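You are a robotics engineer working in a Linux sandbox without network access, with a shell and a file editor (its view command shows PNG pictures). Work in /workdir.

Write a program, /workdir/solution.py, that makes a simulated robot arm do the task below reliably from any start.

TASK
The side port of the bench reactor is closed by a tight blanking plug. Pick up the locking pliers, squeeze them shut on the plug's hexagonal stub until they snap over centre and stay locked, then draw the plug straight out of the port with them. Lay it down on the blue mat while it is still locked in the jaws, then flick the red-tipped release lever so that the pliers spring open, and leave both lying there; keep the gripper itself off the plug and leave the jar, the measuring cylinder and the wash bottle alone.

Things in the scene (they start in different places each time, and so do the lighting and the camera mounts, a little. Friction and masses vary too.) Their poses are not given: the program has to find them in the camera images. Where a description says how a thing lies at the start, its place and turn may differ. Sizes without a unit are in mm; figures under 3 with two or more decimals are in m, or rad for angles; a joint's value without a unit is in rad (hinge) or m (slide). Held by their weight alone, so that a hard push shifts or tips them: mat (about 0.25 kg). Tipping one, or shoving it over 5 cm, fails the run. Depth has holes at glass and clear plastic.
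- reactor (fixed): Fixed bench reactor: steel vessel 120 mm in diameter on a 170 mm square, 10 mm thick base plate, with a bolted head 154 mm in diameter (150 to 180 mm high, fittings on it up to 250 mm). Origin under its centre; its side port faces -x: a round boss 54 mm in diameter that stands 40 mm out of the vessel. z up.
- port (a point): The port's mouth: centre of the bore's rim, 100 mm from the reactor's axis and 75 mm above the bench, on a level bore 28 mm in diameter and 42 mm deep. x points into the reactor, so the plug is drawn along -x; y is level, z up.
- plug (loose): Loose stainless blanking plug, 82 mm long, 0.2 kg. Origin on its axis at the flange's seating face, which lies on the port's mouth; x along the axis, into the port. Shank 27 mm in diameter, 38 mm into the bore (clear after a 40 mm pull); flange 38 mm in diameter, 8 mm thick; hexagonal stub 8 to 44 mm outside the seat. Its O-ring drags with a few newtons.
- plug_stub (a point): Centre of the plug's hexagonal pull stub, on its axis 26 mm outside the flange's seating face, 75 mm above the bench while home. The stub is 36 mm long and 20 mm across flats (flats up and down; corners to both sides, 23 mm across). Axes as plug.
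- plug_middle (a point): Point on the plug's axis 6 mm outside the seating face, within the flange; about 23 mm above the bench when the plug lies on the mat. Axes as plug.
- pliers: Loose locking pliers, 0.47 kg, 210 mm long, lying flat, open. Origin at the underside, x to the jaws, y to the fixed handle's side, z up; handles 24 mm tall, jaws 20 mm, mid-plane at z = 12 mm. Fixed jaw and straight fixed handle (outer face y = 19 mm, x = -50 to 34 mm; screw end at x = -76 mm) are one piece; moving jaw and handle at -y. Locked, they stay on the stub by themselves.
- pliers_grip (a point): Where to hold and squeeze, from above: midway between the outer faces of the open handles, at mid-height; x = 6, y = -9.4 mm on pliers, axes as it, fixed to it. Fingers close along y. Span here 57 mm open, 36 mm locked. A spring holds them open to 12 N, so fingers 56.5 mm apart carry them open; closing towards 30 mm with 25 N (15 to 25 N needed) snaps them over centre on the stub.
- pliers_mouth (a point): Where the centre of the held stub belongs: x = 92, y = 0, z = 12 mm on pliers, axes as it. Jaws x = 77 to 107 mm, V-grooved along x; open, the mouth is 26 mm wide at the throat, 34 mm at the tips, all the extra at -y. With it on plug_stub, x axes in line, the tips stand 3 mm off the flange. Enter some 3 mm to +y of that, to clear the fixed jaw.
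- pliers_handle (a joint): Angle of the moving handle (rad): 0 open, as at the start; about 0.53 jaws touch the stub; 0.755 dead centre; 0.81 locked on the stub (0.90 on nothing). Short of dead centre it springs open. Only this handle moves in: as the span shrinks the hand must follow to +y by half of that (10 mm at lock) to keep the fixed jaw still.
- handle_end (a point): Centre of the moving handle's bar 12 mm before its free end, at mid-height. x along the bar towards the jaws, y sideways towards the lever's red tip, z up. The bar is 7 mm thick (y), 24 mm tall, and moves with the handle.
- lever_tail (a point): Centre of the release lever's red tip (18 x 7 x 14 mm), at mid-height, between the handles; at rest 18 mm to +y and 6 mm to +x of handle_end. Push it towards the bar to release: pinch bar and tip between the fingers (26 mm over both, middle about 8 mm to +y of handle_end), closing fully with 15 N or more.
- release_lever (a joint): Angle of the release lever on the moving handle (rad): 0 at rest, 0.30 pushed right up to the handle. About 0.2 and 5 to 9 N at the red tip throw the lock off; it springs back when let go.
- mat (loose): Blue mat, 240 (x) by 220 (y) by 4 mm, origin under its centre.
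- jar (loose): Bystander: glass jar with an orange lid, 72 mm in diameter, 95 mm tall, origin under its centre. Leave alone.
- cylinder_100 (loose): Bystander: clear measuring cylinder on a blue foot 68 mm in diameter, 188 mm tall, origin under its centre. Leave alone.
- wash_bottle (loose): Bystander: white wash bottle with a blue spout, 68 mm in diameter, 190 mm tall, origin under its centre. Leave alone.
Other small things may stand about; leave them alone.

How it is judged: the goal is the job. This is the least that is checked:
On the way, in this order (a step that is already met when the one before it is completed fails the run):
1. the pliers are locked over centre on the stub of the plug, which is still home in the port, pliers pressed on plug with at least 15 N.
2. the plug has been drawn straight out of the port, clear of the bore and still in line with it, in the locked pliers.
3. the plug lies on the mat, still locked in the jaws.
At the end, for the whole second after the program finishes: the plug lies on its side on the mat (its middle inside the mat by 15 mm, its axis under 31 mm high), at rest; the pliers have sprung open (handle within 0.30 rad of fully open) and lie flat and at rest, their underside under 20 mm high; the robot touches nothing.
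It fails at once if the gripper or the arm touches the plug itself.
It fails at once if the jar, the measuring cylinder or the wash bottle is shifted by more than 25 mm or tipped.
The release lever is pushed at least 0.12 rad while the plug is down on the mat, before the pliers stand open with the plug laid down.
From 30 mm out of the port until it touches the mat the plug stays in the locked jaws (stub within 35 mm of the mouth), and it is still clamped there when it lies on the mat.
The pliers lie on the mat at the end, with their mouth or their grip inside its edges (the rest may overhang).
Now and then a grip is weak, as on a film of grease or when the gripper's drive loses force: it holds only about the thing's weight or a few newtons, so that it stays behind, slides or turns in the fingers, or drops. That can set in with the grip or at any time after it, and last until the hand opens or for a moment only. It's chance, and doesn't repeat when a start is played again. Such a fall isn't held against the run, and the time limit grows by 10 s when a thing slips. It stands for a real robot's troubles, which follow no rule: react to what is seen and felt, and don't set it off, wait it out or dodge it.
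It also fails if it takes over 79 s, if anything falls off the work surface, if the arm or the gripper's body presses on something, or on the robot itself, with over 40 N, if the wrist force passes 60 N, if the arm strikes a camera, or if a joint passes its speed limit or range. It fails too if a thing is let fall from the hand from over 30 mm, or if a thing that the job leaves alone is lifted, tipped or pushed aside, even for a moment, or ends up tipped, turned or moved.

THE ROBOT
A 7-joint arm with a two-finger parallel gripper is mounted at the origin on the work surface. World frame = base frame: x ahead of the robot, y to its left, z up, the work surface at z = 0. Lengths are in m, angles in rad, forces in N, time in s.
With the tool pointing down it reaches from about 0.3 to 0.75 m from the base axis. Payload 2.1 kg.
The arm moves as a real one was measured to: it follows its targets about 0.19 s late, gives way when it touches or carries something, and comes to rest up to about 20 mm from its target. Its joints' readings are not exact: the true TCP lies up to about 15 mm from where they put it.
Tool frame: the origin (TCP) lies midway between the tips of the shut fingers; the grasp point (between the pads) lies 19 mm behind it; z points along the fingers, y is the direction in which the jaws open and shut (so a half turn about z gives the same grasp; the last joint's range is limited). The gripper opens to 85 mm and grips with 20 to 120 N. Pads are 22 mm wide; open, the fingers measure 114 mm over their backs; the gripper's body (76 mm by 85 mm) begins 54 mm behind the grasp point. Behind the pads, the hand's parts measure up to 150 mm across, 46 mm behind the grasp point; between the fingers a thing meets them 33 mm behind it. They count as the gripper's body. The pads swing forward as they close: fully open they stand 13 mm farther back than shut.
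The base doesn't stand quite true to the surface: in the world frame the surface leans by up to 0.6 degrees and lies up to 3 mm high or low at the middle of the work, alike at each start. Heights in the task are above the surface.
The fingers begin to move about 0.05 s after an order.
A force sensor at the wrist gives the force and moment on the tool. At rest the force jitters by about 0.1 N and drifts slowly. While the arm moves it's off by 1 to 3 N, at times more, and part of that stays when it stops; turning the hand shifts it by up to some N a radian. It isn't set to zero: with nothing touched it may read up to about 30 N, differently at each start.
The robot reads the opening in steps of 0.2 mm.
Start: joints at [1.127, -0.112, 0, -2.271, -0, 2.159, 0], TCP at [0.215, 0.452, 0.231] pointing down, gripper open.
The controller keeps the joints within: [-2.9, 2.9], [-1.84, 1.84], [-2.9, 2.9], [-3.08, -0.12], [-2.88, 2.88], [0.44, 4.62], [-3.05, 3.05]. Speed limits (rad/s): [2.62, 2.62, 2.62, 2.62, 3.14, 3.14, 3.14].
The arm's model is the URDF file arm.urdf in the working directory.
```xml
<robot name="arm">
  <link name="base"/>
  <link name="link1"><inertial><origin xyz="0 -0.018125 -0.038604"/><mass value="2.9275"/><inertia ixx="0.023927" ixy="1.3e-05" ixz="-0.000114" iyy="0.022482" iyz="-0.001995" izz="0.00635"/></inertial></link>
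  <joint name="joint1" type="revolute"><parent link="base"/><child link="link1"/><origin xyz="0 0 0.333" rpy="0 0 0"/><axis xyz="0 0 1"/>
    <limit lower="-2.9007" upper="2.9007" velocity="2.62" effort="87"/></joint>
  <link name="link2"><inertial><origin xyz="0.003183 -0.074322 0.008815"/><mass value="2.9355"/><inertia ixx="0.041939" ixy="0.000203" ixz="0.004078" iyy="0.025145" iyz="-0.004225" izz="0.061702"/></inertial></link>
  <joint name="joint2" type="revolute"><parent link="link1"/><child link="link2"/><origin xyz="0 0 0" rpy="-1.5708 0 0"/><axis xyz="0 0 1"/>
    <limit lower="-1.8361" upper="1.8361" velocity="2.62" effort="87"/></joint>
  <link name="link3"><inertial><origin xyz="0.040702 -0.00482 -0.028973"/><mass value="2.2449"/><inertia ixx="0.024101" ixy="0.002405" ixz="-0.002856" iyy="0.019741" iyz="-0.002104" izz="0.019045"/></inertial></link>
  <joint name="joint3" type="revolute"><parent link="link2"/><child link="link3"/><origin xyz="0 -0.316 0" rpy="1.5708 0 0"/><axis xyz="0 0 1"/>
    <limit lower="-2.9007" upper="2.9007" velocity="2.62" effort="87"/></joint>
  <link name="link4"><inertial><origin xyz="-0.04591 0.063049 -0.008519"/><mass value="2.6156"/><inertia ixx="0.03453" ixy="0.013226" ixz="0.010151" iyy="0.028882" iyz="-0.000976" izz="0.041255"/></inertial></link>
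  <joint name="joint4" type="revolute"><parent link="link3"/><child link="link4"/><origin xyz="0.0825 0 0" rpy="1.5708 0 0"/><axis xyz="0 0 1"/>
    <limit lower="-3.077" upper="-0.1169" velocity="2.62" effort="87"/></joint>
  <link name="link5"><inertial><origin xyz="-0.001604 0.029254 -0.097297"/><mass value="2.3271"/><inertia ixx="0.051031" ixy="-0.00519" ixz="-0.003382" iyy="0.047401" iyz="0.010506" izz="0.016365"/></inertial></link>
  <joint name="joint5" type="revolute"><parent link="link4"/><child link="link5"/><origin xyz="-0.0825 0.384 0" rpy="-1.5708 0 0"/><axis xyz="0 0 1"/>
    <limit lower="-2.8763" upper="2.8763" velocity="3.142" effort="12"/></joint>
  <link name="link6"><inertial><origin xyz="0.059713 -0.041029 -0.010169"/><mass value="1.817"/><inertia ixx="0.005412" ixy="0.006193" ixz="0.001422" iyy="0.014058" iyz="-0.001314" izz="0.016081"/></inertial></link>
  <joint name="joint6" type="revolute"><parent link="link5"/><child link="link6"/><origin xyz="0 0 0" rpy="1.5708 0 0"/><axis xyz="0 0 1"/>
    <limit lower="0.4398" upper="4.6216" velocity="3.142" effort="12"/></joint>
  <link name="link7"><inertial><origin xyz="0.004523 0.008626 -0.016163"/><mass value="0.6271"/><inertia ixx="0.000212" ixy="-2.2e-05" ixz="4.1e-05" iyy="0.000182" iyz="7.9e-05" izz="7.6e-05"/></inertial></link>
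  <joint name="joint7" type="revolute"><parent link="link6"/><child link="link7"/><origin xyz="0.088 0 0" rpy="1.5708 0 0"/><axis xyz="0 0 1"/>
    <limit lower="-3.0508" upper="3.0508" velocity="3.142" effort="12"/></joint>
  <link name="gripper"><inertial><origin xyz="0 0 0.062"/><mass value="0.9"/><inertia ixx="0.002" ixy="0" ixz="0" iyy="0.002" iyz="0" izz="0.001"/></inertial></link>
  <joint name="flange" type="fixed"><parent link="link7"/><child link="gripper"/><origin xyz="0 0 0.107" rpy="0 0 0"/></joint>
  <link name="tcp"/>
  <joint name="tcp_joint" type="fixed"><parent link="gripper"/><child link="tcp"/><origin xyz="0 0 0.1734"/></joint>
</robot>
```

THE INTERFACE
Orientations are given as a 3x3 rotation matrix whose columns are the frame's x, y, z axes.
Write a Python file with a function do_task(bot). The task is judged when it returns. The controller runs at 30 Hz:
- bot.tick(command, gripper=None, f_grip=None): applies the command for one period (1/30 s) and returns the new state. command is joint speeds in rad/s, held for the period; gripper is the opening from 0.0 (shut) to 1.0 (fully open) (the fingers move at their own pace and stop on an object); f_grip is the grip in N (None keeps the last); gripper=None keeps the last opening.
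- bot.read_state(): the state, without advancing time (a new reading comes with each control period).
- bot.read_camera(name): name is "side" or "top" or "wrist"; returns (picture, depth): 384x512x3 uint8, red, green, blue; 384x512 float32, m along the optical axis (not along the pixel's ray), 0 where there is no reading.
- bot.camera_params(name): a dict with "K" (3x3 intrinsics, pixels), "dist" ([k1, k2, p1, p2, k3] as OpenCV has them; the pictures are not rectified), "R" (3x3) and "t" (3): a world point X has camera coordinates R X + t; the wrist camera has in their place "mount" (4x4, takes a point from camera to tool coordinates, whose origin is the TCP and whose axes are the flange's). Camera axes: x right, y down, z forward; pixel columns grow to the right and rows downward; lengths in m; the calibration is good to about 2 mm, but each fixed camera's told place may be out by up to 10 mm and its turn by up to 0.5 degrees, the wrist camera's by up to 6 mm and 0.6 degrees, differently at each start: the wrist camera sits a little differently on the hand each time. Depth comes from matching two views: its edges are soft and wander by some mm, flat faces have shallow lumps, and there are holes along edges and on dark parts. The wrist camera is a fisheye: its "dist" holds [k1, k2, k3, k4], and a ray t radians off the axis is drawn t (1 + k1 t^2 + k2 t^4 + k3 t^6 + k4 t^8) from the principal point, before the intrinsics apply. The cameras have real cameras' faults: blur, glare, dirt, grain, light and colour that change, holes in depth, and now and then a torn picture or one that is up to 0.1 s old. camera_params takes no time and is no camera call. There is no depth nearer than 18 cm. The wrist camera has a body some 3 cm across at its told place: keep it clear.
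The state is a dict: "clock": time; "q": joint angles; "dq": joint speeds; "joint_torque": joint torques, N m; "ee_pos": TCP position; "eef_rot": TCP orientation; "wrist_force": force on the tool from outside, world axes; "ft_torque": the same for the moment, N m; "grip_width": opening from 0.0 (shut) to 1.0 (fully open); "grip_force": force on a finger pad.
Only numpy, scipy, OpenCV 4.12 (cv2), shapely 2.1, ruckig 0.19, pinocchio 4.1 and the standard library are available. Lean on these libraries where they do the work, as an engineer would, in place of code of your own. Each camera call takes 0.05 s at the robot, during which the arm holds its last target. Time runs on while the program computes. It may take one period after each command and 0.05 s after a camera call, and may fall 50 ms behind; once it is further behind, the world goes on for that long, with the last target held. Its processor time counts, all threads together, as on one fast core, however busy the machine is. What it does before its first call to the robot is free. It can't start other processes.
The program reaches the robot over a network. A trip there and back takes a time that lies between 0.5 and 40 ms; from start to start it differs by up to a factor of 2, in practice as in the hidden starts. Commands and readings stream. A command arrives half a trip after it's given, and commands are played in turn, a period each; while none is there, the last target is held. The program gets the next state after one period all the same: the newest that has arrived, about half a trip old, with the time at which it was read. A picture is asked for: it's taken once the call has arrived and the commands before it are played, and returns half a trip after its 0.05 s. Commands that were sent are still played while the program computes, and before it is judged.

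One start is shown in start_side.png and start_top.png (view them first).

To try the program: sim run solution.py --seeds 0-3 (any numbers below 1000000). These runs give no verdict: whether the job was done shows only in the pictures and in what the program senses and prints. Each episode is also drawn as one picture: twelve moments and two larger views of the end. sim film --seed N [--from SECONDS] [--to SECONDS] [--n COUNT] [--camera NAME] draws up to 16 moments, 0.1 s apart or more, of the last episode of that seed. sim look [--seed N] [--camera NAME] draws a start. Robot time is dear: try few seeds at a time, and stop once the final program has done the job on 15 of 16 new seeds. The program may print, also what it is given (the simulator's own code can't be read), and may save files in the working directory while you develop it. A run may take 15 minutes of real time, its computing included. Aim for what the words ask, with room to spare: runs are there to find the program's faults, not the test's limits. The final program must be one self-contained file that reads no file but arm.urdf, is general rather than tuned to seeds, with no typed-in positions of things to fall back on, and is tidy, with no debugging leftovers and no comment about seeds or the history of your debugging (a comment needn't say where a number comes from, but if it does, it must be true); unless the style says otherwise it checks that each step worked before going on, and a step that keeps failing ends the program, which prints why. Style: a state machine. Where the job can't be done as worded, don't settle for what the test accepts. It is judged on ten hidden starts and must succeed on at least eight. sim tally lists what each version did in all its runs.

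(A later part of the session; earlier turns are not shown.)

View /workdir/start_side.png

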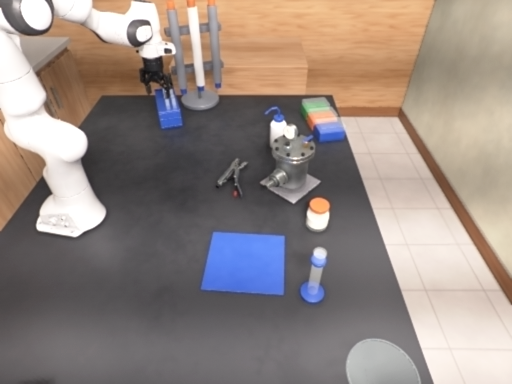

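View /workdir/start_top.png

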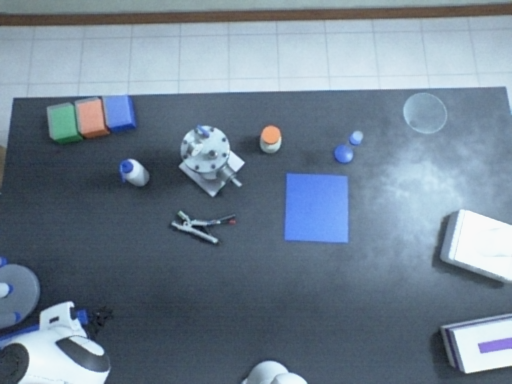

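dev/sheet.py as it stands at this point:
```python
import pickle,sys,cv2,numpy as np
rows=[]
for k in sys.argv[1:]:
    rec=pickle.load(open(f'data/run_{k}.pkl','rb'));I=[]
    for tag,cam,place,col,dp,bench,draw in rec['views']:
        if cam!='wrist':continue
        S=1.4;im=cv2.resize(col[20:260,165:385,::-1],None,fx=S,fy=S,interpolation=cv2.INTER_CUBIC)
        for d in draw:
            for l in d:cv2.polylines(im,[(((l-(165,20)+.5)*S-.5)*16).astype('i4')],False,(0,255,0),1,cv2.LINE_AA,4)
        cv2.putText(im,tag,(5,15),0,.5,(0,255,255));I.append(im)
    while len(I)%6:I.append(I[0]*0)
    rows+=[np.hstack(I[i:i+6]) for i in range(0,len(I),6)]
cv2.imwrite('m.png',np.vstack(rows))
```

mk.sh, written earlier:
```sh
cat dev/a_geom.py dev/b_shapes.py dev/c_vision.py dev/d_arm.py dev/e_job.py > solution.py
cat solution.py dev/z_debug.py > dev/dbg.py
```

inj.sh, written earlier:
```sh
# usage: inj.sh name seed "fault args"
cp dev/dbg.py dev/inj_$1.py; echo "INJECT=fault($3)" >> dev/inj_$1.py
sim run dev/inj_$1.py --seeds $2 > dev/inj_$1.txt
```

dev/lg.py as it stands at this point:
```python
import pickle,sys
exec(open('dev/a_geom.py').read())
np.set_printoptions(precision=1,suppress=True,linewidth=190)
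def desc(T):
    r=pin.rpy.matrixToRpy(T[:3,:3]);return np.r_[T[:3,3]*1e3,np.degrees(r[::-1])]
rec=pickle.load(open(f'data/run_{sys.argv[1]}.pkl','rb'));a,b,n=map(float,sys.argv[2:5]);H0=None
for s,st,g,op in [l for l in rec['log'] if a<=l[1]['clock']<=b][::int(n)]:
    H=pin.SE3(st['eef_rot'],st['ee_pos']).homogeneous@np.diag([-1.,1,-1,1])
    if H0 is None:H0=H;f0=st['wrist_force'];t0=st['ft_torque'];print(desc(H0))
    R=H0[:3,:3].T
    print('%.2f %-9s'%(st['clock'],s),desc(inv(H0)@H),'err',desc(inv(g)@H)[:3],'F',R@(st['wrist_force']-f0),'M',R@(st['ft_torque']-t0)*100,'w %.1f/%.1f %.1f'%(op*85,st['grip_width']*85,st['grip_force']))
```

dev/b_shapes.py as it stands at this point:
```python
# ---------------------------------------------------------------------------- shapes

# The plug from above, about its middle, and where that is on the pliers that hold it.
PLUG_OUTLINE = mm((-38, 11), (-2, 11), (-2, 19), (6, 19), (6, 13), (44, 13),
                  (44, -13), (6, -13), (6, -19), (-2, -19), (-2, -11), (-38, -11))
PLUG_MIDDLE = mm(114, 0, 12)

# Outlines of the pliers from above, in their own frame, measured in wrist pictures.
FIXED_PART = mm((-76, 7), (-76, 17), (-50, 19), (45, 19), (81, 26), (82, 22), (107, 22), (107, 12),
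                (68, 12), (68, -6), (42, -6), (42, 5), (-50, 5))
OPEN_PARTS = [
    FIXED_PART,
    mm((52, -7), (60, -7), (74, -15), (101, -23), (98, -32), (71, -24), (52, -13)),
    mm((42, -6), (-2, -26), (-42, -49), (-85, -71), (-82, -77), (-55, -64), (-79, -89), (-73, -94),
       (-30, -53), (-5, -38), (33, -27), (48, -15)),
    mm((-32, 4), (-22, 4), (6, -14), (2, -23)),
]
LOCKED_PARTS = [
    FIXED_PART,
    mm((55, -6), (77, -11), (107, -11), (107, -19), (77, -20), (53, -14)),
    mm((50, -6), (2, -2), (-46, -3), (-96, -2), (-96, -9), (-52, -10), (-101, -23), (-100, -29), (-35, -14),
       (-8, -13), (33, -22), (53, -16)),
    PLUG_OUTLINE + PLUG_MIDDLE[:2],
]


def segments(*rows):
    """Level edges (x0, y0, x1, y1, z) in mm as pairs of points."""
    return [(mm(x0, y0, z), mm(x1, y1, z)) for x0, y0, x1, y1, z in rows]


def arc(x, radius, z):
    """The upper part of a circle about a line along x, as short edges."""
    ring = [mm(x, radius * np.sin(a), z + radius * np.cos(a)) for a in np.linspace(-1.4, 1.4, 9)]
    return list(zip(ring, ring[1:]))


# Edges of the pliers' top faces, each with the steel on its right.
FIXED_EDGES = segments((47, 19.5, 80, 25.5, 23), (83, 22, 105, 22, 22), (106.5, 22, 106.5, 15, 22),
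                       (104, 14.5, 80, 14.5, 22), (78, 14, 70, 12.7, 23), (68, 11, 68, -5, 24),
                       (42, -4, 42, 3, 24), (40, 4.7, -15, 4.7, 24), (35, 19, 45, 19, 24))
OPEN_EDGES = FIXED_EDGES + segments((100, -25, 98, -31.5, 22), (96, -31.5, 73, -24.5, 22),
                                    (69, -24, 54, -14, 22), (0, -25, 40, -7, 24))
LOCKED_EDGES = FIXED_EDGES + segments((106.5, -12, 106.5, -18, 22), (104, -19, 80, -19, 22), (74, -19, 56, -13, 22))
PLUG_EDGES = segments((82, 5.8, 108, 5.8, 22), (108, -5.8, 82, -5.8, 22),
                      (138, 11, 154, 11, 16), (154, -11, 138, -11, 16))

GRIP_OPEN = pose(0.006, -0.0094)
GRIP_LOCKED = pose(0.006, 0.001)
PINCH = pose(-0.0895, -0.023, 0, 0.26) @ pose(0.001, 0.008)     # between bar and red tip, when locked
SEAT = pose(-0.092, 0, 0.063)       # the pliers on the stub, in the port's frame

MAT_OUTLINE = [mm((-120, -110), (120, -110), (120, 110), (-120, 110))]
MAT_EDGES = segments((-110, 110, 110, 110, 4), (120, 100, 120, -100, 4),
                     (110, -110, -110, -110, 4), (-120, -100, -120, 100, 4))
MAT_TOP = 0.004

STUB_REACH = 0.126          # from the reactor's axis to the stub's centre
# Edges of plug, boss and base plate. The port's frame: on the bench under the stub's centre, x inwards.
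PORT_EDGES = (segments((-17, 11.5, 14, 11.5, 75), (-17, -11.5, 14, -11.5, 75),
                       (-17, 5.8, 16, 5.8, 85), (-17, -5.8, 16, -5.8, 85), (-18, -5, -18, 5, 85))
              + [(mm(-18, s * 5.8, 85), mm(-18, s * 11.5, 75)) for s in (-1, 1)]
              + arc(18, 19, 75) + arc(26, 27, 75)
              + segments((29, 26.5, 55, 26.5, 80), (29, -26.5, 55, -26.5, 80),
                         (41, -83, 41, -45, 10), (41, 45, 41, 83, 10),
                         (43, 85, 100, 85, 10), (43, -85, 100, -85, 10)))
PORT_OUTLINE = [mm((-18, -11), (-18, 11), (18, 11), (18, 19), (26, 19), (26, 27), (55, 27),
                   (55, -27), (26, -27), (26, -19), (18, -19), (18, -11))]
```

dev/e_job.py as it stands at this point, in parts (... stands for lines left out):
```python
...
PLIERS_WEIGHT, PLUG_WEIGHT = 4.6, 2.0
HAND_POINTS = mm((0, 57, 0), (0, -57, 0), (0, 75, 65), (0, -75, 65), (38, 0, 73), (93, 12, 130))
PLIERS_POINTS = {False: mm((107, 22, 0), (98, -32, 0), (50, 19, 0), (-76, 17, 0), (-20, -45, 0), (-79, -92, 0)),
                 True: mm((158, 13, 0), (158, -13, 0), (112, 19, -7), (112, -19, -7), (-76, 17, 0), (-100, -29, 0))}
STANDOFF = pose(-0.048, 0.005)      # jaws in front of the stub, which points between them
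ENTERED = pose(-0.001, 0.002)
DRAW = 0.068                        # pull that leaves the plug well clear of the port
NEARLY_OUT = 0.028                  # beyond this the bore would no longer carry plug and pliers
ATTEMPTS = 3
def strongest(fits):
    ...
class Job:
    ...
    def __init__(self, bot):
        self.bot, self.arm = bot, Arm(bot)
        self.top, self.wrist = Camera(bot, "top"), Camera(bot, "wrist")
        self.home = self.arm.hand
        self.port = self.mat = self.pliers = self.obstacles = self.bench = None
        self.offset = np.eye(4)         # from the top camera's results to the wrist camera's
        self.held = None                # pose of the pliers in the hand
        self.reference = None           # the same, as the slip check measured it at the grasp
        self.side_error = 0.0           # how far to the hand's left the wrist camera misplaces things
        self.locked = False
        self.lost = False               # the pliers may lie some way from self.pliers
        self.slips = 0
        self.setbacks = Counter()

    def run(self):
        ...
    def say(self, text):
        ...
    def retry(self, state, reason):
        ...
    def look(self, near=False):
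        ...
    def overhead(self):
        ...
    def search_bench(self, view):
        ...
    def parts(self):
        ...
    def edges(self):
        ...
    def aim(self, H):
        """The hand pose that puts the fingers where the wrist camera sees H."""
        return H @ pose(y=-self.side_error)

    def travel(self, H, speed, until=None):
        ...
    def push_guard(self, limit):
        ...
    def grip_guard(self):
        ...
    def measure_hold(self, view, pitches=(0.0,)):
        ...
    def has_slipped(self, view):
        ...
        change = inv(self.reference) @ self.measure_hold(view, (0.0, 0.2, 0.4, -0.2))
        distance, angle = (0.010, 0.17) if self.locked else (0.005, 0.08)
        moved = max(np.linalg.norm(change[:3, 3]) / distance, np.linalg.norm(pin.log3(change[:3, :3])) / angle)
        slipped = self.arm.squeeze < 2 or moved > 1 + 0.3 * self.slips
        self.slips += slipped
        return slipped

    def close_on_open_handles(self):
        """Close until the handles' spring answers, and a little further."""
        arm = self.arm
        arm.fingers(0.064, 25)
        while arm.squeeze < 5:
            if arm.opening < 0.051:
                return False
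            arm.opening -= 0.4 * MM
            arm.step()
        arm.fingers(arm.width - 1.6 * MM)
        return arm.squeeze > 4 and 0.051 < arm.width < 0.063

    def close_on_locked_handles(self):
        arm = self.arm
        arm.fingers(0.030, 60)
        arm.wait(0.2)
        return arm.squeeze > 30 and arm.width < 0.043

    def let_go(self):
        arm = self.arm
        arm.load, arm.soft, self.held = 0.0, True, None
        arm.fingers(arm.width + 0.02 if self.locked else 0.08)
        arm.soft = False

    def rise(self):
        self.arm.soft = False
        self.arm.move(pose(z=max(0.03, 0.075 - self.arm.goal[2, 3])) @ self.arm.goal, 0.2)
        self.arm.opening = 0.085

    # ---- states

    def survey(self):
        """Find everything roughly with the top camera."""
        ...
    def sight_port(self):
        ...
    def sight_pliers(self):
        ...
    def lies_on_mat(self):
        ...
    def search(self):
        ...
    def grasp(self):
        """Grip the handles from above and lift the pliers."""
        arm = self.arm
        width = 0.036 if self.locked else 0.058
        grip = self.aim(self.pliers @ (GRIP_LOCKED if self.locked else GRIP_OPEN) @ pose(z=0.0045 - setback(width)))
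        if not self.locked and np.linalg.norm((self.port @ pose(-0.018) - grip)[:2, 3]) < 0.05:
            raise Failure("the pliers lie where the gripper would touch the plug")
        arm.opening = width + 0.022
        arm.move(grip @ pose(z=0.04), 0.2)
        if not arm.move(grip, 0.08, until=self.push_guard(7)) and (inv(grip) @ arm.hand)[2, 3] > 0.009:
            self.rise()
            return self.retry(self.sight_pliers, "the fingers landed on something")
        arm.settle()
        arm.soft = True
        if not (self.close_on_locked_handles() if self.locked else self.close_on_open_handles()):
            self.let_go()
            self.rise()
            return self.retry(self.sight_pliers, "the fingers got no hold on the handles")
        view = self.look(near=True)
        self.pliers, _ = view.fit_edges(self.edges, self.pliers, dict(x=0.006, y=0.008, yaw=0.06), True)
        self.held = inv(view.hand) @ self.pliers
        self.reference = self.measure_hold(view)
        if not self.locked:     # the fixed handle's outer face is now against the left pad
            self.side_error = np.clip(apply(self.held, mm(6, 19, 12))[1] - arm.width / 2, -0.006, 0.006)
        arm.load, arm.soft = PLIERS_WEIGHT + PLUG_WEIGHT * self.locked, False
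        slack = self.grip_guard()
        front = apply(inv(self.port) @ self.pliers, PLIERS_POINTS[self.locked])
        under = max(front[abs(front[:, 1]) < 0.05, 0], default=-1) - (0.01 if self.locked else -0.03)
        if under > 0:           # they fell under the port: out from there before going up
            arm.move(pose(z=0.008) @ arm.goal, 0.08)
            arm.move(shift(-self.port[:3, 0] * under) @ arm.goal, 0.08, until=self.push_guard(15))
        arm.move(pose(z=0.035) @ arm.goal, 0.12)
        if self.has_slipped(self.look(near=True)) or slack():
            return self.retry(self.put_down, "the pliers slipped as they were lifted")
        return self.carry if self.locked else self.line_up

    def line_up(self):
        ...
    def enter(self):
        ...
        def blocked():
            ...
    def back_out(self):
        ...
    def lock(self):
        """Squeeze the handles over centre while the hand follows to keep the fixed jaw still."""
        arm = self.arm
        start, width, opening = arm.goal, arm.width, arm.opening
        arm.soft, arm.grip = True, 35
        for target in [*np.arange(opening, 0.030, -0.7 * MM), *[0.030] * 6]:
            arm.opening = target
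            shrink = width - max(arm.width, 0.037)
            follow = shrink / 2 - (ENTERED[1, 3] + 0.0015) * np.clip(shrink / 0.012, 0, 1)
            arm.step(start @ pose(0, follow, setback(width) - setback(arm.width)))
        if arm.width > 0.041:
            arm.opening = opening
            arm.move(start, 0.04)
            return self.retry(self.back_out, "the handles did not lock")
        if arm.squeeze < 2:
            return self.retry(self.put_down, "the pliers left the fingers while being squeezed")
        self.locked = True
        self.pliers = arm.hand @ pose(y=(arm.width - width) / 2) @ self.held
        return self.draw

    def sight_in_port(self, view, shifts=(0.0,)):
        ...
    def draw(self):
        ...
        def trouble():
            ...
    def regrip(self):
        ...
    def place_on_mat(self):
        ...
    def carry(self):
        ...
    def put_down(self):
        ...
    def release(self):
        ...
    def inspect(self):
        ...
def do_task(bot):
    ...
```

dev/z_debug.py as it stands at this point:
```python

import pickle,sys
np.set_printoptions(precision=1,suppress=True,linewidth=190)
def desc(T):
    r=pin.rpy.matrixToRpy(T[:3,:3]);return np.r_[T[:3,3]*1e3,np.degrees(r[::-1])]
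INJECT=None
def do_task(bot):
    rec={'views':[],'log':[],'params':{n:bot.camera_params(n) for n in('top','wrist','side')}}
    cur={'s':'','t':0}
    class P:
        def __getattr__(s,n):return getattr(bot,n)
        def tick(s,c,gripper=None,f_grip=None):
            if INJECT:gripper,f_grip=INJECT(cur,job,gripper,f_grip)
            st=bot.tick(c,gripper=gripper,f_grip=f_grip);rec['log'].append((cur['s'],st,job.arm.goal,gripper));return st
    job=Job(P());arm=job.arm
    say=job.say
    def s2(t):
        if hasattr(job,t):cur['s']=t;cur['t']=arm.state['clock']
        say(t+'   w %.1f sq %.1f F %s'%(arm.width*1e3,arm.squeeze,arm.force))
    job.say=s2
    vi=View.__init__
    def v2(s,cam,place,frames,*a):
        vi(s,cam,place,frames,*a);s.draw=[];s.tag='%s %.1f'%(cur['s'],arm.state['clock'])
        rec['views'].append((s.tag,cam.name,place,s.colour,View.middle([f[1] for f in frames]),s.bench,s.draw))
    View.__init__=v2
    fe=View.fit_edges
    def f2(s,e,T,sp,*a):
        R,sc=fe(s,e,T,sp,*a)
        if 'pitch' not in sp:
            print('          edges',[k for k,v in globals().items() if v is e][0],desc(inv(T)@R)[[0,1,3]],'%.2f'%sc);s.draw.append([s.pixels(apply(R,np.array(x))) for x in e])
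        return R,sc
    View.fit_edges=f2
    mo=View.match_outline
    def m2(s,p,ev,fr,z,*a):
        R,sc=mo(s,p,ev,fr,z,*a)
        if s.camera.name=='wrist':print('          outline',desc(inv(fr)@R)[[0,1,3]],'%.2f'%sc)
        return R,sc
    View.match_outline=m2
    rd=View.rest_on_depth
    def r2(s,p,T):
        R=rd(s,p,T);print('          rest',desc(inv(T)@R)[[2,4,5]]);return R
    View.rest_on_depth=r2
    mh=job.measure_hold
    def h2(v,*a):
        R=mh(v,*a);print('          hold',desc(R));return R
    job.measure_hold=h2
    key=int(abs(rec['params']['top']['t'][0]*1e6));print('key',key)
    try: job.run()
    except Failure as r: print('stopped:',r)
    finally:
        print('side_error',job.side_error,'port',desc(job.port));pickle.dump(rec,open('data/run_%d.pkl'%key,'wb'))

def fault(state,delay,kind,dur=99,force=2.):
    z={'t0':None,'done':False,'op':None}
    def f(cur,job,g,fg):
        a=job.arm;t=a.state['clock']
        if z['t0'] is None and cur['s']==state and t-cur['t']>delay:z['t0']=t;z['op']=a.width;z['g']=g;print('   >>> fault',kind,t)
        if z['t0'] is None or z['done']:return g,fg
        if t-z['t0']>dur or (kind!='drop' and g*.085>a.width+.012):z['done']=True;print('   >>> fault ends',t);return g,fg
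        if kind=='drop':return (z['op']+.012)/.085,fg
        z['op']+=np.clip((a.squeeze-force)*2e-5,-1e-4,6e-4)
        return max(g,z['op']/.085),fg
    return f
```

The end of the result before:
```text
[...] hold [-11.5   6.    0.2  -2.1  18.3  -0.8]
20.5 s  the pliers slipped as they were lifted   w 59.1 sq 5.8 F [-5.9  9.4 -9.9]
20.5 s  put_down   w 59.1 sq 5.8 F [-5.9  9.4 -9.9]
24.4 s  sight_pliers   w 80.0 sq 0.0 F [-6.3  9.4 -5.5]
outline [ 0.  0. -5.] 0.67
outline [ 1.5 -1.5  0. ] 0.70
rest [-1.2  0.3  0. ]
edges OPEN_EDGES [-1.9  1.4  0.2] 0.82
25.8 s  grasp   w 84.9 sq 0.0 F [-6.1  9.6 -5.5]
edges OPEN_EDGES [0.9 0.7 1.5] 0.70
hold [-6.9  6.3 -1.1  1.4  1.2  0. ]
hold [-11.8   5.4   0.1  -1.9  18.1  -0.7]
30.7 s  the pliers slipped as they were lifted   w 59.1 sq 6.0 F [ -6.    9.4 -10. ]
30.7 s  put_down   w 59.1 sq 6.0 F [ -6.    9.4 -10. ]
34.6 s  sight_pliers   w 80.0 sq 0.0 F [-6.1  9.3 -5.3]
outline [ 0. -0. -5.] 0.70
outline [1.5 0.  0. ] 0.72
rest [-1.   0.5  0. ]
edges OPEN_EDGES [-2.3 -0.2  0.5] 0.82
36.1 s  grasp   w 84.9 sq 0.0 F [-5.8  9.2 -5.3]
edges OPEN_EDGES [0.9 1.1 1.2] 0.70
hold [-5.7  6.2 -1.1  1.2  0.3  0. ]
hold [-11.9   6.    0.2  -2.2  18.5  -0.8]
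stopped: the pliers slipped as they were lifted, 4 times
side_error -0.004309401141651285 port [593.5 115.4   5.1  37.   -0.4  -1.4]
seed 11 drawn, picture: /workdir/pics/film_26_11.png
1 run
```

```bash
cd /workdir; python3 dev/sheet.py 10072; cat > dev/com.py <<'E'
import pickle,sys,glob
exec(open('dev/a_geom.py').read())
np.set_printoptions(precision=1,suppress=True,linewidth=190)
for f in sorted(glob.glob('data/run_*')):
    L=pickle.load(open(f,'rb'))['log'];idx=[i for i,l in enumerate(L) if l[0]=='grasp']
    n=next((k for k in range(1,len(idx)) if idx[k]!=idx[k-1]+1),len(idx));G=[L[i] for i in idx[:n]]
    k=next(i for i,l in enumerate(G) if l[3]*85<65)
    R=(G[-1][1]['eef_rot']@np.diag([-1.,1,-1])).T
    m=lambda a,key:R@np.mean([l[1][key] for l in a],0)
    k0=max(i for i in range(k) if G[i][1]['ee_pos'][2]>G[k][1]['ee_pos'][2]+.001)
    a=G[k-2:k+1];b=G[-3:]
    F=m(b,'wrist_force')-m(a,'wrist_force');M=m(b,'ft_torque')-m(a,'ft_torque')
    wc=next(l[1]['grip_width']*85 for l in G[k:] if l[1]['grip_force']>5)
    print(f[9:],F,M*100,'com x %.1f y %.1f'%(-M[1]/F[2]*1e3,M[0]/F[2]*1e3),'contact w %.1f end %.1f %.1f'%(wc,G[-1][1]['grip_width']*85,G[-1][1]['grip_force']))
E
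python3 dev/com.py; python3 dev/lg.py 10072 7.2 10.2 2
```

View /workdir/m.png

```text
10072.pkl [-0.1  0.1 -4.4] [ 5.4 -1.3 -0.4] com x -2.9 y -12.2 contact w 60.3 end 58.8 5.6
15656.pkl [ 0.1  0.1 -4.8] [ 0.9 -0.8 -0.2] com x -1.6 y -2.0 contact w 59.5 end 58.0 6.2
17784.pkl [ 0.   0.1 -5. ] [ 3.2 -0.8  0.2] com x -1.6 y -6.3 contact w 59.5 end 58.0 6.6
34248.pkl [-0.1  0.4 -4.9] [ 3.1 -0.1 -0.4] com x -0.3 y -6.3 contact w 59.5 end 58.0 6.6
4696.pkl [-0.5  0.2 -5.1] [ 4.7  2.3 -0.3] com x 4.5 y -9.3 contact w 59.0 end 57.5 6.5
63484.pkl [-0.1 -0.1 -4.7] [1.7 0.1 0.3] com x 0.2 y -3.7 contact w 58.3 end 56.8 6.7
75851.pkl [ 0.1  0.  -4.9] [ 3.3 -0.2  0.3] com x -0.3 y -6.8 contact w 59.8 end 58.3 6.2
90957.pkl [-0.1  0.1 -4.6] [3.  2.5 0.2] com x 5.4 y -6.6 contact w 59.8 end 58.3 5.9
9116.pkl [-0.  -0.  -4.9] [ 0.4 -0.5 -0.7] com x -1.0 y -0.7 contact w 59.8 end 58.3 6.1
92958.pkl [ 0.1 -0.1 -4.6] [ 1.5 -2.6  0.4] com x -5.5 y -3.2 contact w 57.5 end 56.0 7.4
[511.8 280.8  13.7  55.7  -0.5  -1.3]
7.22 grasp     [ 0. -0.  0.  0.  0.  0.] err [-1.   0.8  3. ] F [0. 0. 0.] M [0. 0. 0.] w 80.0/80.0 0.0
7.29 grasp     [ 0.2 -0.  -3.8  0.   0.  -0. ] err [-0.8  0.8  2.1] F [-0.3 -0.4  0.3] M [ 0.  -0.8 -0.4] w 80.0/80.0 0.0
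7.36 grasp     [ 0.6 -0.1 -6.6  0.  -0.  -0. ] err [-0.3  0.7  1.5] F [ 0.2 -0.  -0.6] M [-0.7 -1.3  0.3] w 80.0/80.0 0.0
7.42 grasp     [ 1.  -0.3 -8.3  0.  -0.  -0. ] err [0.1 0.5 1. ] F [-0.2  0.  -0. ] M [-0.4 -1.7 -0.4] w 80.0/80.0 0.0
7.49 grasp     [ 1.4 -0.4 -9.   0.  -0.  -0. ] err [0.4 0.4 0.8] F [-0.  -0.1  0.4] M [-0.2 -1.8 -0.3] w 80.0/80.0 0.0
7.56 grasp     [ 1.4 -0.4 -9.2  0.  -0.  -0. ] err [0.4 0.4 0.8] F [-0.1 -0.2  0.6] M [ 0.2 -0.9 -0.5] w 80.0/80.0 0.0
7.62 grasp     [ 1.4 -0.4 -9.2  0.  -0.1 -0. ] err [0.5 0.4 0.8] F [-0.3 -0.3  0.5] M [ 0.5 -0.6 -0.4] w 80.0/80.0 0.0
7.69 grasp     [ 1.4 -0.5 -9.2  0.  -0.1 -0. ] err [0.4 0.4 0.8] F [ 0.  -0.2  0.7] M [-0.2 -0.8 -0.5] w 80.0/80.0 0.0
7.76 grasp     [ 1.4 -0.5 -9.2  0.  -0.  -0. ] err [0.4 0.4 0.8] F [-0.  -0.3  0.7] M [-0.8 -2.  -0.5] w 64.0/80.0 0.0
7.83 grasp     [ 1.4 -0.4 -9.2  0.  -0.  -0. ] err [0.4 0.4 0.7] F [-0.  -0.4  0.5] M [-0.3 -1.7 -0.1] w 64.0/74.4 0.0
7.89 grasp     [ 1.6 -0.2 -9.2  0.1 -0.1 -0. ] err [0.6 0.6 0.8] F [0.3 0.5 1.1] M [ 2.3 -8.5 -0.8] w 64.0/65.3 0.1
7.96 grasp     [ 1.7  0.  -9.2  0.1 -0.1 -0. ] err [0.7 0.9 0.7] F [0.2 0.4 1. ] M [ 23.7 -13.1  -3.1] w 64.0/63.9 0.5
8.03 grasp     [ 1.7  0.  -9.2  0.1 -0.1 -0. ] err [0.7 0.9 0.7] F [0.1 0.2 1. ] M [ 21.  -13.7  -3.5] w 63.6/63.9 0.4
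8.09 grasp     [ 1.8  0.1 -9.2  0.1 -0.1 -0. ] err [0.8 1.  0.7] F [-0.4  2.3  3. ] M [76.1  5.4 -2.4] w 62.8/63.4 1.3
8.16 grasp     [ 1.8  0.3 -9.2  0.1 -0.1  0. ] err [0.9 1.2 0.7] F [-0.2  2.   2.9] M [81.7  5.8 -2.3] w 62.0/62.6 1.3
8.22 grasp     [ 1.9  0.4 -9.2  0.1 -0.1  0. ] err [0.9 1.3 0.8] F [-0.3  2.3  3.2] M [83.9  5.3 -2.6] w 61.2/61.8 1.4
8.29 grasp     [ 2.   0.6 -9.2  0.1 -0.1  0. ] err [1.  1.4 0.7] F [-0.3  2.1  3.5] M [79.8  5.3 -3.3] w 60.4/61.0 1.6
8.36 grasp     [ 2.1  0.6 -9.1  0.1 -0.1  0. ] err [1.1 1.4 0.9] F [-2.   2.   7.5] M [90.9 50.7  0.4] w 59.6/60.3 7.1
8.43 grasp     [ 2.2  0.5 -8.8  0.1 -0.1 -0. ] err [1.2 1.3 1.1] F [-2.9  2.9  9.9] M [116.7  85.4   0.2] w 58.7/59.3 14.8
8.49 grasp     [ 2.2  0.4 -8.7  0.1 -0.1 -0. ] err [1.3 1.3 1.3] F [-0.   0.9  3.9] M [54.1  0.2 -1.1] w 58.7/59.0 10.6
8.56 grasp     [ 2.2  0.4 -8.7  0.1 -0.1 -0. ] err [1.3 1.3 1.2] F [-0.3  0.9  2.9] M [41.4  2.9 -1.3] w 58.7/58.8 8.2
8.62 grasp     [ 2.2  0.4 -8.7  0.1 -0.1 -0. ] err [1.3 1.3 1.3] F [-0.2  0.7  2.8] M [40.3  2.8 -0.7] w 58.7/58.8 7.4
8.69 grasp     [ 2.2  0.4 -8.7  0.1 -0.1 -0. ] err [1.3 1.3 1.3] F [-0.2  0.9  2.9] M [40.6  2.4 -0.6] w 58.7/58.8 7.1
8.76 grasp     [ 2.2  0.4 -8.7  0.1 -0.1 -0. ] err [1.3 1.3 1.2] F [-0.2  0.9  2.9] M [43.2  1.4 -0.5] w 58.7/58.8 7.1
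8.98 grasp     [ 2.3  0.4 -8.7  0.1 -0.1 -0. ] err [1.3 1.3 1.2] F [-0.   0.9  2.9] M [42.4  2.1 -0.5] w 58.7/58.8 7.1
9.05 grasp     [ 2.3  0.4 -8.6  0.1 -0.1 -0. ] err [1.3 1.3 1.1] F [-0.6  1.2  2.3] M [41.9 12.6 -0.6] w 58.7/58.8 7.0
9.12 grasp     [ 2.4  0.3 -8.5  0.1 -0.1 -0. ] err [1.4 1.2 0.3] F [-0.5  0.7 -1.4] M [23.5  5.1  0.3] w 58.7/58.8 6.3
9.18 grasp     [ 2.4  0.1 -8.3  0.1 -0.1 -0. ] err [ 1.4  1.  -1.5] F [-0.1 -0.  -3.6] M [11.4 -4.4  0.9] w 58.7/58.8 5.9
9.25 grasp     [ 2.5 -0.6 -7.7  0.1 -0.2 -0.1] err [ 1.4  0.4 -4. ] F [-0.8 -0.1 -4.6] M [7.5 1.3 0.1] w 58.7/58.8 5.7
9.32 grasp     [ 2.8 -1.5 -6.   0.  -0.3 -0.2] err [ 1.7 -0.4 -6.6] F [ 0.2  0.1 -4.9] M [ 1.3 -2.4  0.1] w 58.7/58.8 5.5
9.38 grasp     [ 2.9 -2.1 -2.8 -0.  -0.3 -0.2] err [ 1.8 -0.9 -8.2] F [ 0.2 -0.3 -5.3] M [ 3.  -1.4  0. ] w 58.7/58.8 5.4
9.45 grasp     [ 3.  -2.4  1.9 -0.  -0.2 -0.2] err [ 1.9 -1.  -8.6] F [ 0.5  0.  -4. ] M [ 8.3 -3.6  0. ] w 58.7/58.8 5.4
9.52 grasp     [ 3.1 -2.7  7.6 -0.  -0.1 -0.2] err [ 1.9 -1.2 -7.7] F [ 0.5 -0.4 -5. ] M [ 6.8 -4.8 -0.4] w 58.7/58.8 5.4
9.58 grasp     [ 3.2 -3.  13.6 -0.1 -0.1 -0.2] err [ 2.  -1.4 -5.8] F [-0.6 -0.4 -3.8] M [ 2.7 -3.5 -0.7] w 58.7/58.8 5.4
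9.65 grasp     [ 3.2 -3.1 19.  -0.1 -0.1 -0.2] err [ 1.9 -1.5 -3.4] F [ 0.6 -0.9 -3.8] M [ 3.2 -3.8 -0.2] w 58.7/58.8 5.5
9.72 grasp     [ 2.9 -3.1 23.1 -0.1 -0.2 -0.2] err [ 1.6 -1.5 -1. ] F [-0.1 -0.3 -3.5] M [ 5.2 -4.6 -1.1] w 58.7/58.8 5.5
9.78 grasp     [ 2.4 -3.  25.3 -0.1 -0.2 -0.2] err [ 1.1 -1.3  0.4] F [-0.3 -0.1 -3.3] M [ 4.5 -2.9 -1.4] w 58.7/58.8 5.6
9.85 grasp     [ 1.9 -2.7 25.7 -0.1 -0.1 -0.2] err [ 0.6 -1.1  0.7] F [-0.3 -0.3 -3. ] M [ 1.6 -3.1 -0.8] w 58.7/58.8 5.6
9.92 grasp     [ 1.2 -2.4 25.2 -0.1 -0.1 -0.2] err [-0.1 -0.7  0.2] F [-0.7  0.3 -3.7] M [ 4.7 -2.3 -1.2] w 58.7/58.8 5.6
9.98 grasp     [ 0.9 -2.2 25.  -0.1 -0.  -0.2] err [-0.4 -0.6 -0. ] F [-0.1 -0.  -3.9] M [ 5.9 -1.6 -0.8] w 58.7/58.8 5.6
```

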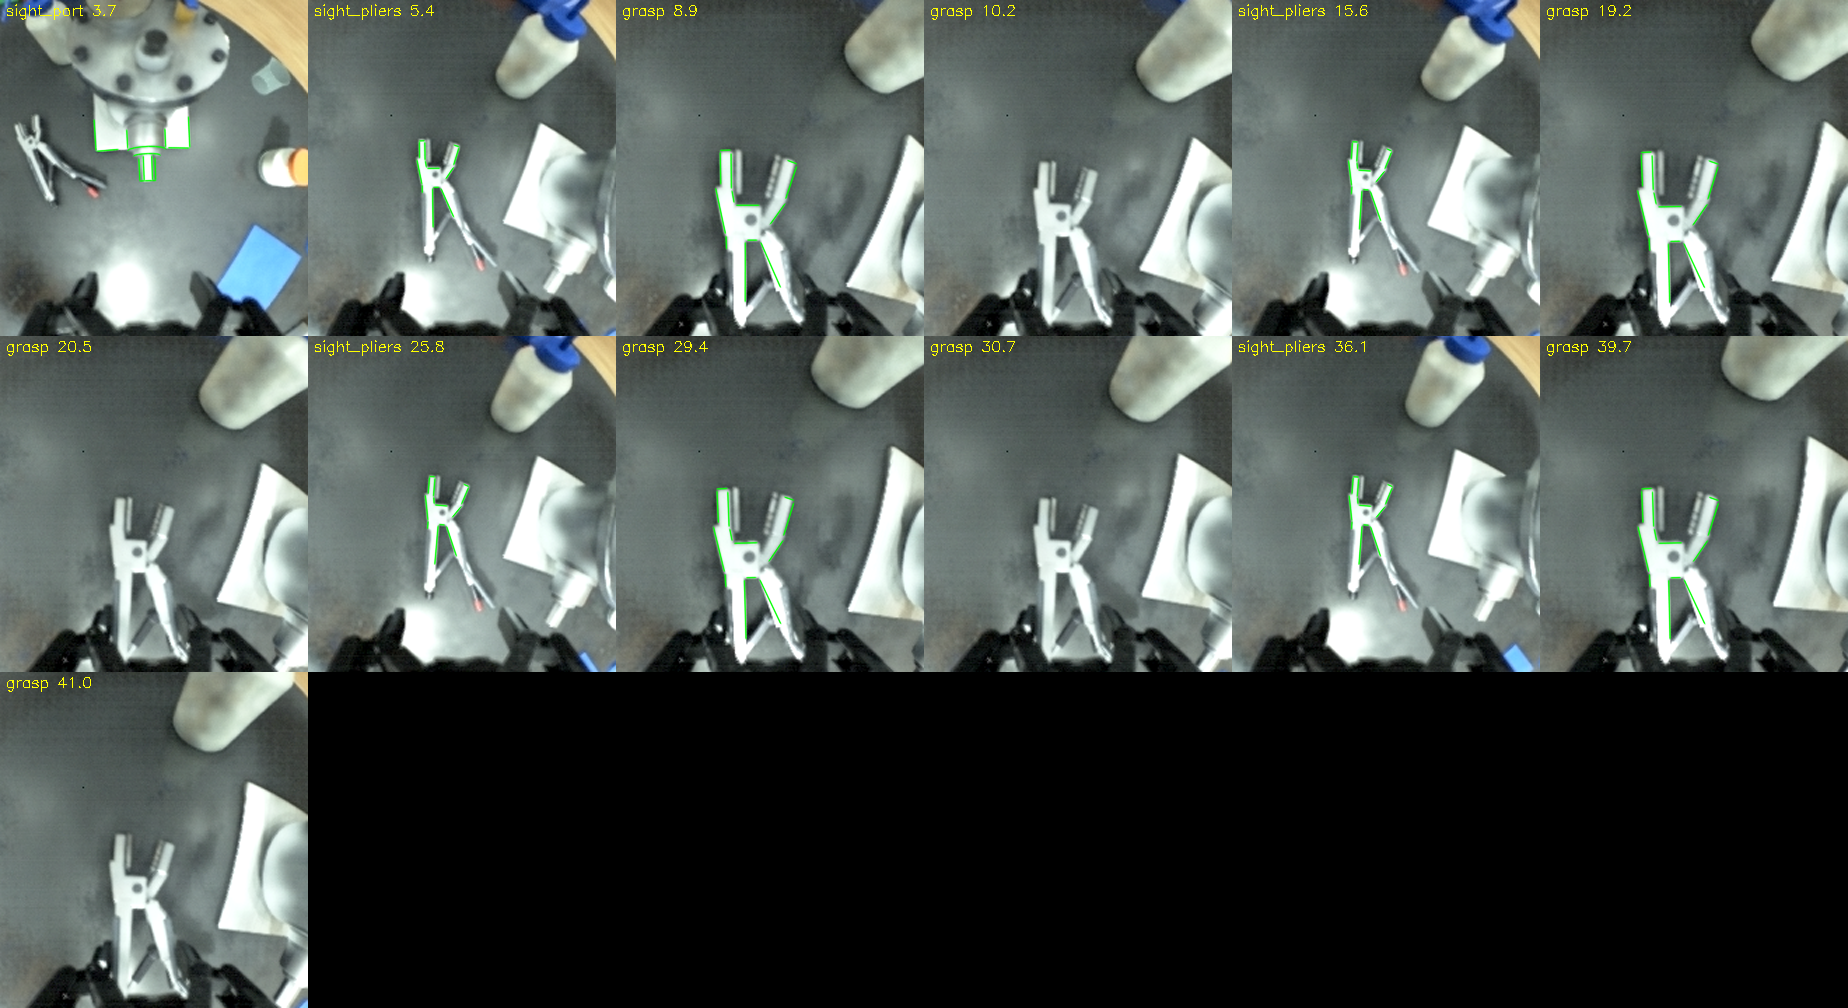

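```bash
cd /workdir; python3 - <<'E'
def rep(s,a,b):
    assert s.count(a)==1,(s.count(a),a);return s.replace(a,b)
s=open('dev/b_shapes.py').read()
s=rep(s,'''GRIP_OPEN = pose(0.006, -0.0094)
GRIP_LOCKED = pose(0.006, 0.001)
''','''# The slanting handle meets only the rear edge of a pad. Gripped a little ahead of the nominal place,
# the pliers have their weight over that edge and do not tip in the spring's light hold.
GRIP_OPEN = pose(0.013, -0.0097)
GRIP_LOCKED = pose(0.013, 0.0)
OPEN_SPAN, TAPER = 0.0574, 0.28     # finger opening at first contact there, and its loss per length ahead
''')
open('dev/b_shapes.py','w').write(s)
s=open('dev/e_job.py').read()
s=rep(s,'''        self.side_error = 0.0           # how far to the hand's left the wrist camera misplaces things
''','''        self.trim = np.zeros(2)         # makes up for the wrist camera's misplacement, along the hand's x and y
''')
s=rep(s,"return H @ pose(y=-self.side_error)","return H @ pose(*self.trim)")
s=rep(s,"self.side_error = np.clip(apply(self.held, mm(6, 19, 12))[1] - arm.width / 2, -0.006, 0.006)","self.trim[1] = np.clip(arm.width / 2 - apply(self.held, mm(6, 19, 12))[1], -0.006, 0.006)")
a=s.index("    def close_on_open");b=s.index("    def let_go")
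s=s[:a]+'''    def close_on_open_handles(self):
        """Close until the spring answers, and a little further. The span tells where the fingers are."""
        arm = self.arm
        for first in (True, False):
            arm.fingers(OPEN_SPAN + 0.004, 25)
            while arm.squeeze < 5:
                if arm.opening < OPEN_SPAN - 0.007:
                    return False
                arm.opening -= 0.4 * MM
                arm.step()
            behind = np.clip((arm.width - OPEN_SPAN) / TAPER, -0.008 - self.trim[0], 0.008 - self.trim[0])
            if abs(behind) < 0.0035 or not first:
                break
            self.trim[0] += behind
            arm.soft = False
            arm.fingers(OPEN_SPAN + 0.01)
            arm.move(arm.goal @ pose(behind), 0.05)
            arm.settle()
            arm.soft = True
        arm.fingers(arm.width - 1.3 * MM)
        return arm.squeeze > 4 and abs(arm.width - OPEN_SPAN) < 0.007

    def close_on_locked_handles(self):
        arm = self.arm
        arm.fingers(0.030, 60)
        return arm.squeeze > 40 and arm.width < 0.044

'''+s[b:]
s=rep(s,"width = 0.036 if self.locked else 0.058","width = 0.038 if self.locked else OPEN_SPAN")
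s=rep(s,"z=0.0045 - setback(width)","z=0.0035 - setback(width)")
s=rep(s,"arm.soft, arm.grip = True, 35","arm.soft, arm.grip = True, 50")
s=rep(s,'''        if arm.width > 0.041:
            arm.opening = opening
            arm.move(start, 0.04)
            return self.retry(self.back_out, "the handles did not lock")
        if arm.squeeze < 2:
            return self.retry(self.put_down, "the pliers left the fingers while being squeezed")
''','''        if arm.squeeze < 1 and arm.width < 0.032:
            return self.retry(self.put_down, "the pliers left the fingers while being squeezed")
        if arm.width > 0.043:
            arm.opening = opening
            arm.move(start, 0.04)
            return self.retry(self.back_out, "the handles did not lock")
''')
open('dev/e_job.py','w').write(s)
s=open('dev/z_debug.py').read()
s=rep(s,"'side_error',job.side_error","'trim',job.trim*1e3")
open('dev/z_debug.py','w').write(s)
E
sh dev/mk.sh
sh dev/inj.sh c 11 "'draw',1.3,'weak',99,1.5";  sh dev/inj.sh d 5 "'lock',.3,'weak',99,6"; cat dev/inj_[cd].txt | cut -c1-110 | sed 's/^ *//'
```

```text
seed 11: ran (43.72 s, 0.73 s of it while the program computed)
peaks (forces smoothed over 0.04 s; joint_speed as a share of its limit): {'wrist_N': 7.71, 'joint_speed': 0
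printed:
key 10072
0.0 s  survey   w 84.9 sq 0.0 F [-7.4  4.7 -5.6]
0.0 s  sight_port   w 84.9 sq 0.0 F [-7.4  4.7 -5.6]
outline [ 15.  -16.5   4. ] 0.56
edges PORT_EDGES [ 0.  -0.8 -1. ] 0.65
3.7 s  sight_pliers   w 84.9 sq 0.0 F [-5.1  9.  -5.6]
outline [6.  1.5 0. ] 0.72
rest [-1.1  0.5 -0. ]
edges OPEN_EDGES [-3.3  0.3  0.6] 0.82
5.3 s  grasp   w 84.9 sq 0.0 F [-6.2  9.5 -5.5]
edges OPEN_EDGES [ 2.3 -2.9 -0.3] 0.72
hold [-16.3   5.3   0.8  -0.4   0.7  -0. ]
hold [-16.6   4.9   0.8  -0.1   1.1  -0. ]
11.9 s  line_up   w 56.2 sq 7.9 F [ -6.3   9.5 -10.5]
hold [-17.7   8.2   1.4  -2.5   2.8  -0.4]
edges OPEN_EDGES [ 0.7 -2.5  1.6] 0.51
edges PORT_EDGES [-1.6  4.2 -0.7] 0.66
14.7 s  enter   w 56.2 sq 7.9 F [ -5.6   9.1 -10.2]
hold [-17.7   7.4   1.6  -1.8   2.9  -0.5]
17.8 s  lock   w 56.2 sq 7.9 F [ -5.5   8.9 -10.3]
19.3 s  draw   w 38.0 sq 50.6 F [-4.8  6.5 -9.8]
edges LOCKED_EDGES [-0.5  1.4  1.1] 0.68
hold [-15.4  -4.7  -2.4   2.3   0.6   0. ]
>>> fault weak 20.5833
21.1 s  the plug did not come with the hand   w 41.3 sq 1.6 F [-5.7  8.7 -8.9]
21.1 s  regrip   w 41.3 sq 1.6 F [-5.7  8.7 -8.9]
>>> fault ends 21.1167
edges LOCKED_EDGES [0.  0.  0.4] 0.67
22.7 s  draw   w 39.8 sq 30.7 F [-5.3  8.2 -4.7]
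edges LOCKED_EDGES [ 0.6 -0.3 -0.3] 0.69
hold [-16.8  -3.4  -2.6  -0.1   1.2  -0. ]
hold [-17.8  -3.6  -2.6  -0.1   2.8  -0. ]
edges PLUG_EDGES [0.  1.4 0.6] 0.54
26.6 s  carry   w 38.0 sq 59.9 F [ -5.5   9.  -12.6]
edges MAT_EDGES [ 11.1 -21.9   3.4] 0.38
edges MAT_EDGES [-27.9  -2.4   2.5] 0.39
hold [-17.9  -3.2  -2.6  -0.3   3.5   0. ]
30.3 s  put_down   w 38.0 sq 59.9 F [ -5.9   9.1 -12.9]
33.2 s  sight_pliers   w 58.0 sq 0.0 F [-5.9  9.  -5.1]
outline [-3.  0.  0.] 0.74
outline [0. 0. 0.] 0.75
rest [ 5.4 -1.5  0. ]
edges LOCKED_EDGES [-1.8 -1.9  1.6] 0.71
34.7 s  release   w 84.9 sq 0.0 F [-5.7  9.1 -5.4]
40.8 s  inspect   w 49.9 sq 0.0 F [-6.3  9.5 -5.3]
outline [  8.  30. -20.] 0.71
outline [  8.  30. -20.] 0.37
outline [ 2. -2.  0.] 0.68
42.3 s  done: the pliers lie open and the plug is 77 mm inside the mat   w 84.9 sq 0.0 F [-5.7  9.  -5.6]
trim [3.9 3.7] port [589.8 118.1   4.9  36.3  -0.4  -1.4]
seed 11 drawn, picture: /workdir/pics/film_27_11.png
1 run
seed 5: ran (60.07 s, 1.52 s of it while the program computed)
peaks (forces smoothed over 0.04 s; joint_speed as a share of its limit): {'wrist_N': 7.82, 'joint_speed': 0
printed:
key 92958
0.0 s  survey   w 84.9 sq 0.0 F [  2.2 -11.2  -2.2]
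0.0 s  sight_port   w 84.9 sq 0.0 F [  2.2 -11.2  -2.2]
outline [  7.5 -12.    2. ] 0.54
edges PORT_EDGES [ 0.6 -1.5 -0.8] 0.71
3.7 s  sight_pliers   w 84.9 sq 0.0 F [  3.4 -17.8  -2.3]
outline [7.5 4.5 0. ] 0.70
rest [-1.2  0.4  0. ]
edges OPEN_EDGES [-0.4  1.2  0.5] 0.78
5.4 s  grasp   w 84.9 sq 0.0 F [  3.8 -17.8  -2.1]
edges OPEN_EDGES [ 0.6 -3.  -1.3] 0.78
hold [-7.4  6.   1.1 -1.4  1.  -0. ]
hold [-7.3  6.1  1.1 -1.5  1.  -0. ]
12.3 s  line_up   w 56.0 sq 8.0 F [  3.8 -17.6  -6.8]
hold [-7.9  6.   1.1 -1.4  1.6 -0. ]
edges OPEN_EDGES [-0.1  0.1 -0.1] 0.71
edges PORT_EDGES [-2.   4.7 -0.8] 0.66
15.0 s  enter   w 56.0 sq 8.0 F [  3.4 -17.7  -6.7]
hold [-7.7  6.2  1.1 -1.5  1.  -0. ]
18.1 s  lock   w 56.0 sq 8.0 F [  3.4 -17.9  -6.9]
>>> fault weak 18.4
20.0 s  the handles did not lock   w 55.8 sq 0.0 F [  3.5 -17.9  -2.1]
20.0 s  back_out   w 55.8 sq 0.0 F [  3.5 -17.9  -2.1]
21.6 s  put_down   w 55.8 sq 0.0 F [  3.6 -17.7  -2.1]
>>> fault ends 22.5
23.6 s  sight_pliers   w 80.0 sq 0.0 F [  3.1 -17.5  -1.8]
outline [57. -3.  0.] 0.66
outline [3.  1.5 0. ] 0.70
rest [-1.1  0.5  0. ]
edges OPEN_EDGES [-1.9  0.7  0.8] 0.83
25.1 s  the pliers lie too far aside for a close look   w 84.9 sq 0.0 F [  3.7 -18.   -2.3]
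25.1 s  sight_pliers   w 84.9 sq 0.0 F [  3.7 -18.   -2.3]
outline [ 1.5 -3.   0. ] 0.62
rest [-1.2  0.3  0. ]
edges OPEN_EDGES [-0.9  1.6  0. ] 0.81
26.4 s  grasp   w 84.9 sq 0.0 F [  3.5 -17.8  -2. ]
edges OPEN_EDGES [ 1.3  0.8 -0.6] 0.72
hold [-6.   6.4  0.  -0.7 -0.6 -0. ]
hold [-5.7  6.4 -0.  -0.   1.  -0. ]
33.2 s  line_up   w 56.8 sq 7.5 F [  3.3 -17.7  -6.8]
hold [-5.5  6.4 -0.  -0.1  0.8 -0. ]
edges OPEN_EDGES [ 1.6 -0.1  0.7] 0.72
edges PORT_EDGES [-0.8 -0.7 -0. ] 0.68
34.4 s  enter   w 56.8 sq 7.5 F [  3.4 -17.7  -6.7]
hold [-5.6  6.4  0.  -0.   0.8 -0. ]
37.3 s  lock   w 56.8 sq 7.5 F [  3.3 -18.   -6.8]
38.9 s  draw   w 37.3 sq 50.1 F [  4.4 -20.   -7. ]
edges LOCKED_EDGES [ 0.6 -1.3  2.5] 0.78
hold [-4.3 -4.6 -3.2  2.6  0.6 -0.1]
hold [-5.2 -4.3 -3.3  2.6  3.  -0. ]
edges PLUG_EDGES [-0.   1.4  0.3] 0.60
43.0 s  carry   w 36.7 sq 60.7 F [  3.2 -17.7  -9.1]
edges MAT_EDGES [ 10.5 -11.    1.3] 0.37
edges MAT_EDGES [-21.7  -3.    1. ] 0.57
hold [-5.2 -4.4 -3.3  2.6  3.2 -0. ]
46.3 s  put_down   w 36.7 sq 60.7 F [  3.  -18.   -9.3]
49.4 s  sight_pliers   w 56.7 sq 0.0 F [  2.9 -17.9  -1.5]
outline [0. 0. 0.] 0.76
outline [-1.5 -0.   0. ] 0.77
rest [ 5.2 -1.7  0. ]
edges LOCKED_EDGES [ 0.2 -1.2  0.2] 0.79
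50.8 s  release   w 84.9 sq 0.0 F [  3.4 -17.9  -2.1]
57.0 s  inspect   w 49.7 sq 0.0 F [  4.  -17.5  -1.6]
outline [  8.  28. -20.] 0.72
outline [  8.  28. -20.] 0.34
outline [  2.  -2. -10.] 0.63
58.6 s  done: the pliers lie open and the plug is 74 mm inside the mat   w 84.9 sq 0.0 F [  3.2 -17.9  -2
trim [-6.1  3.1] port [622.5  68.2   4.5  42.5  -0.3  -1.2]
seed 5 drawn, picture: /workdir/pics/film_28_5.png
1 run
```

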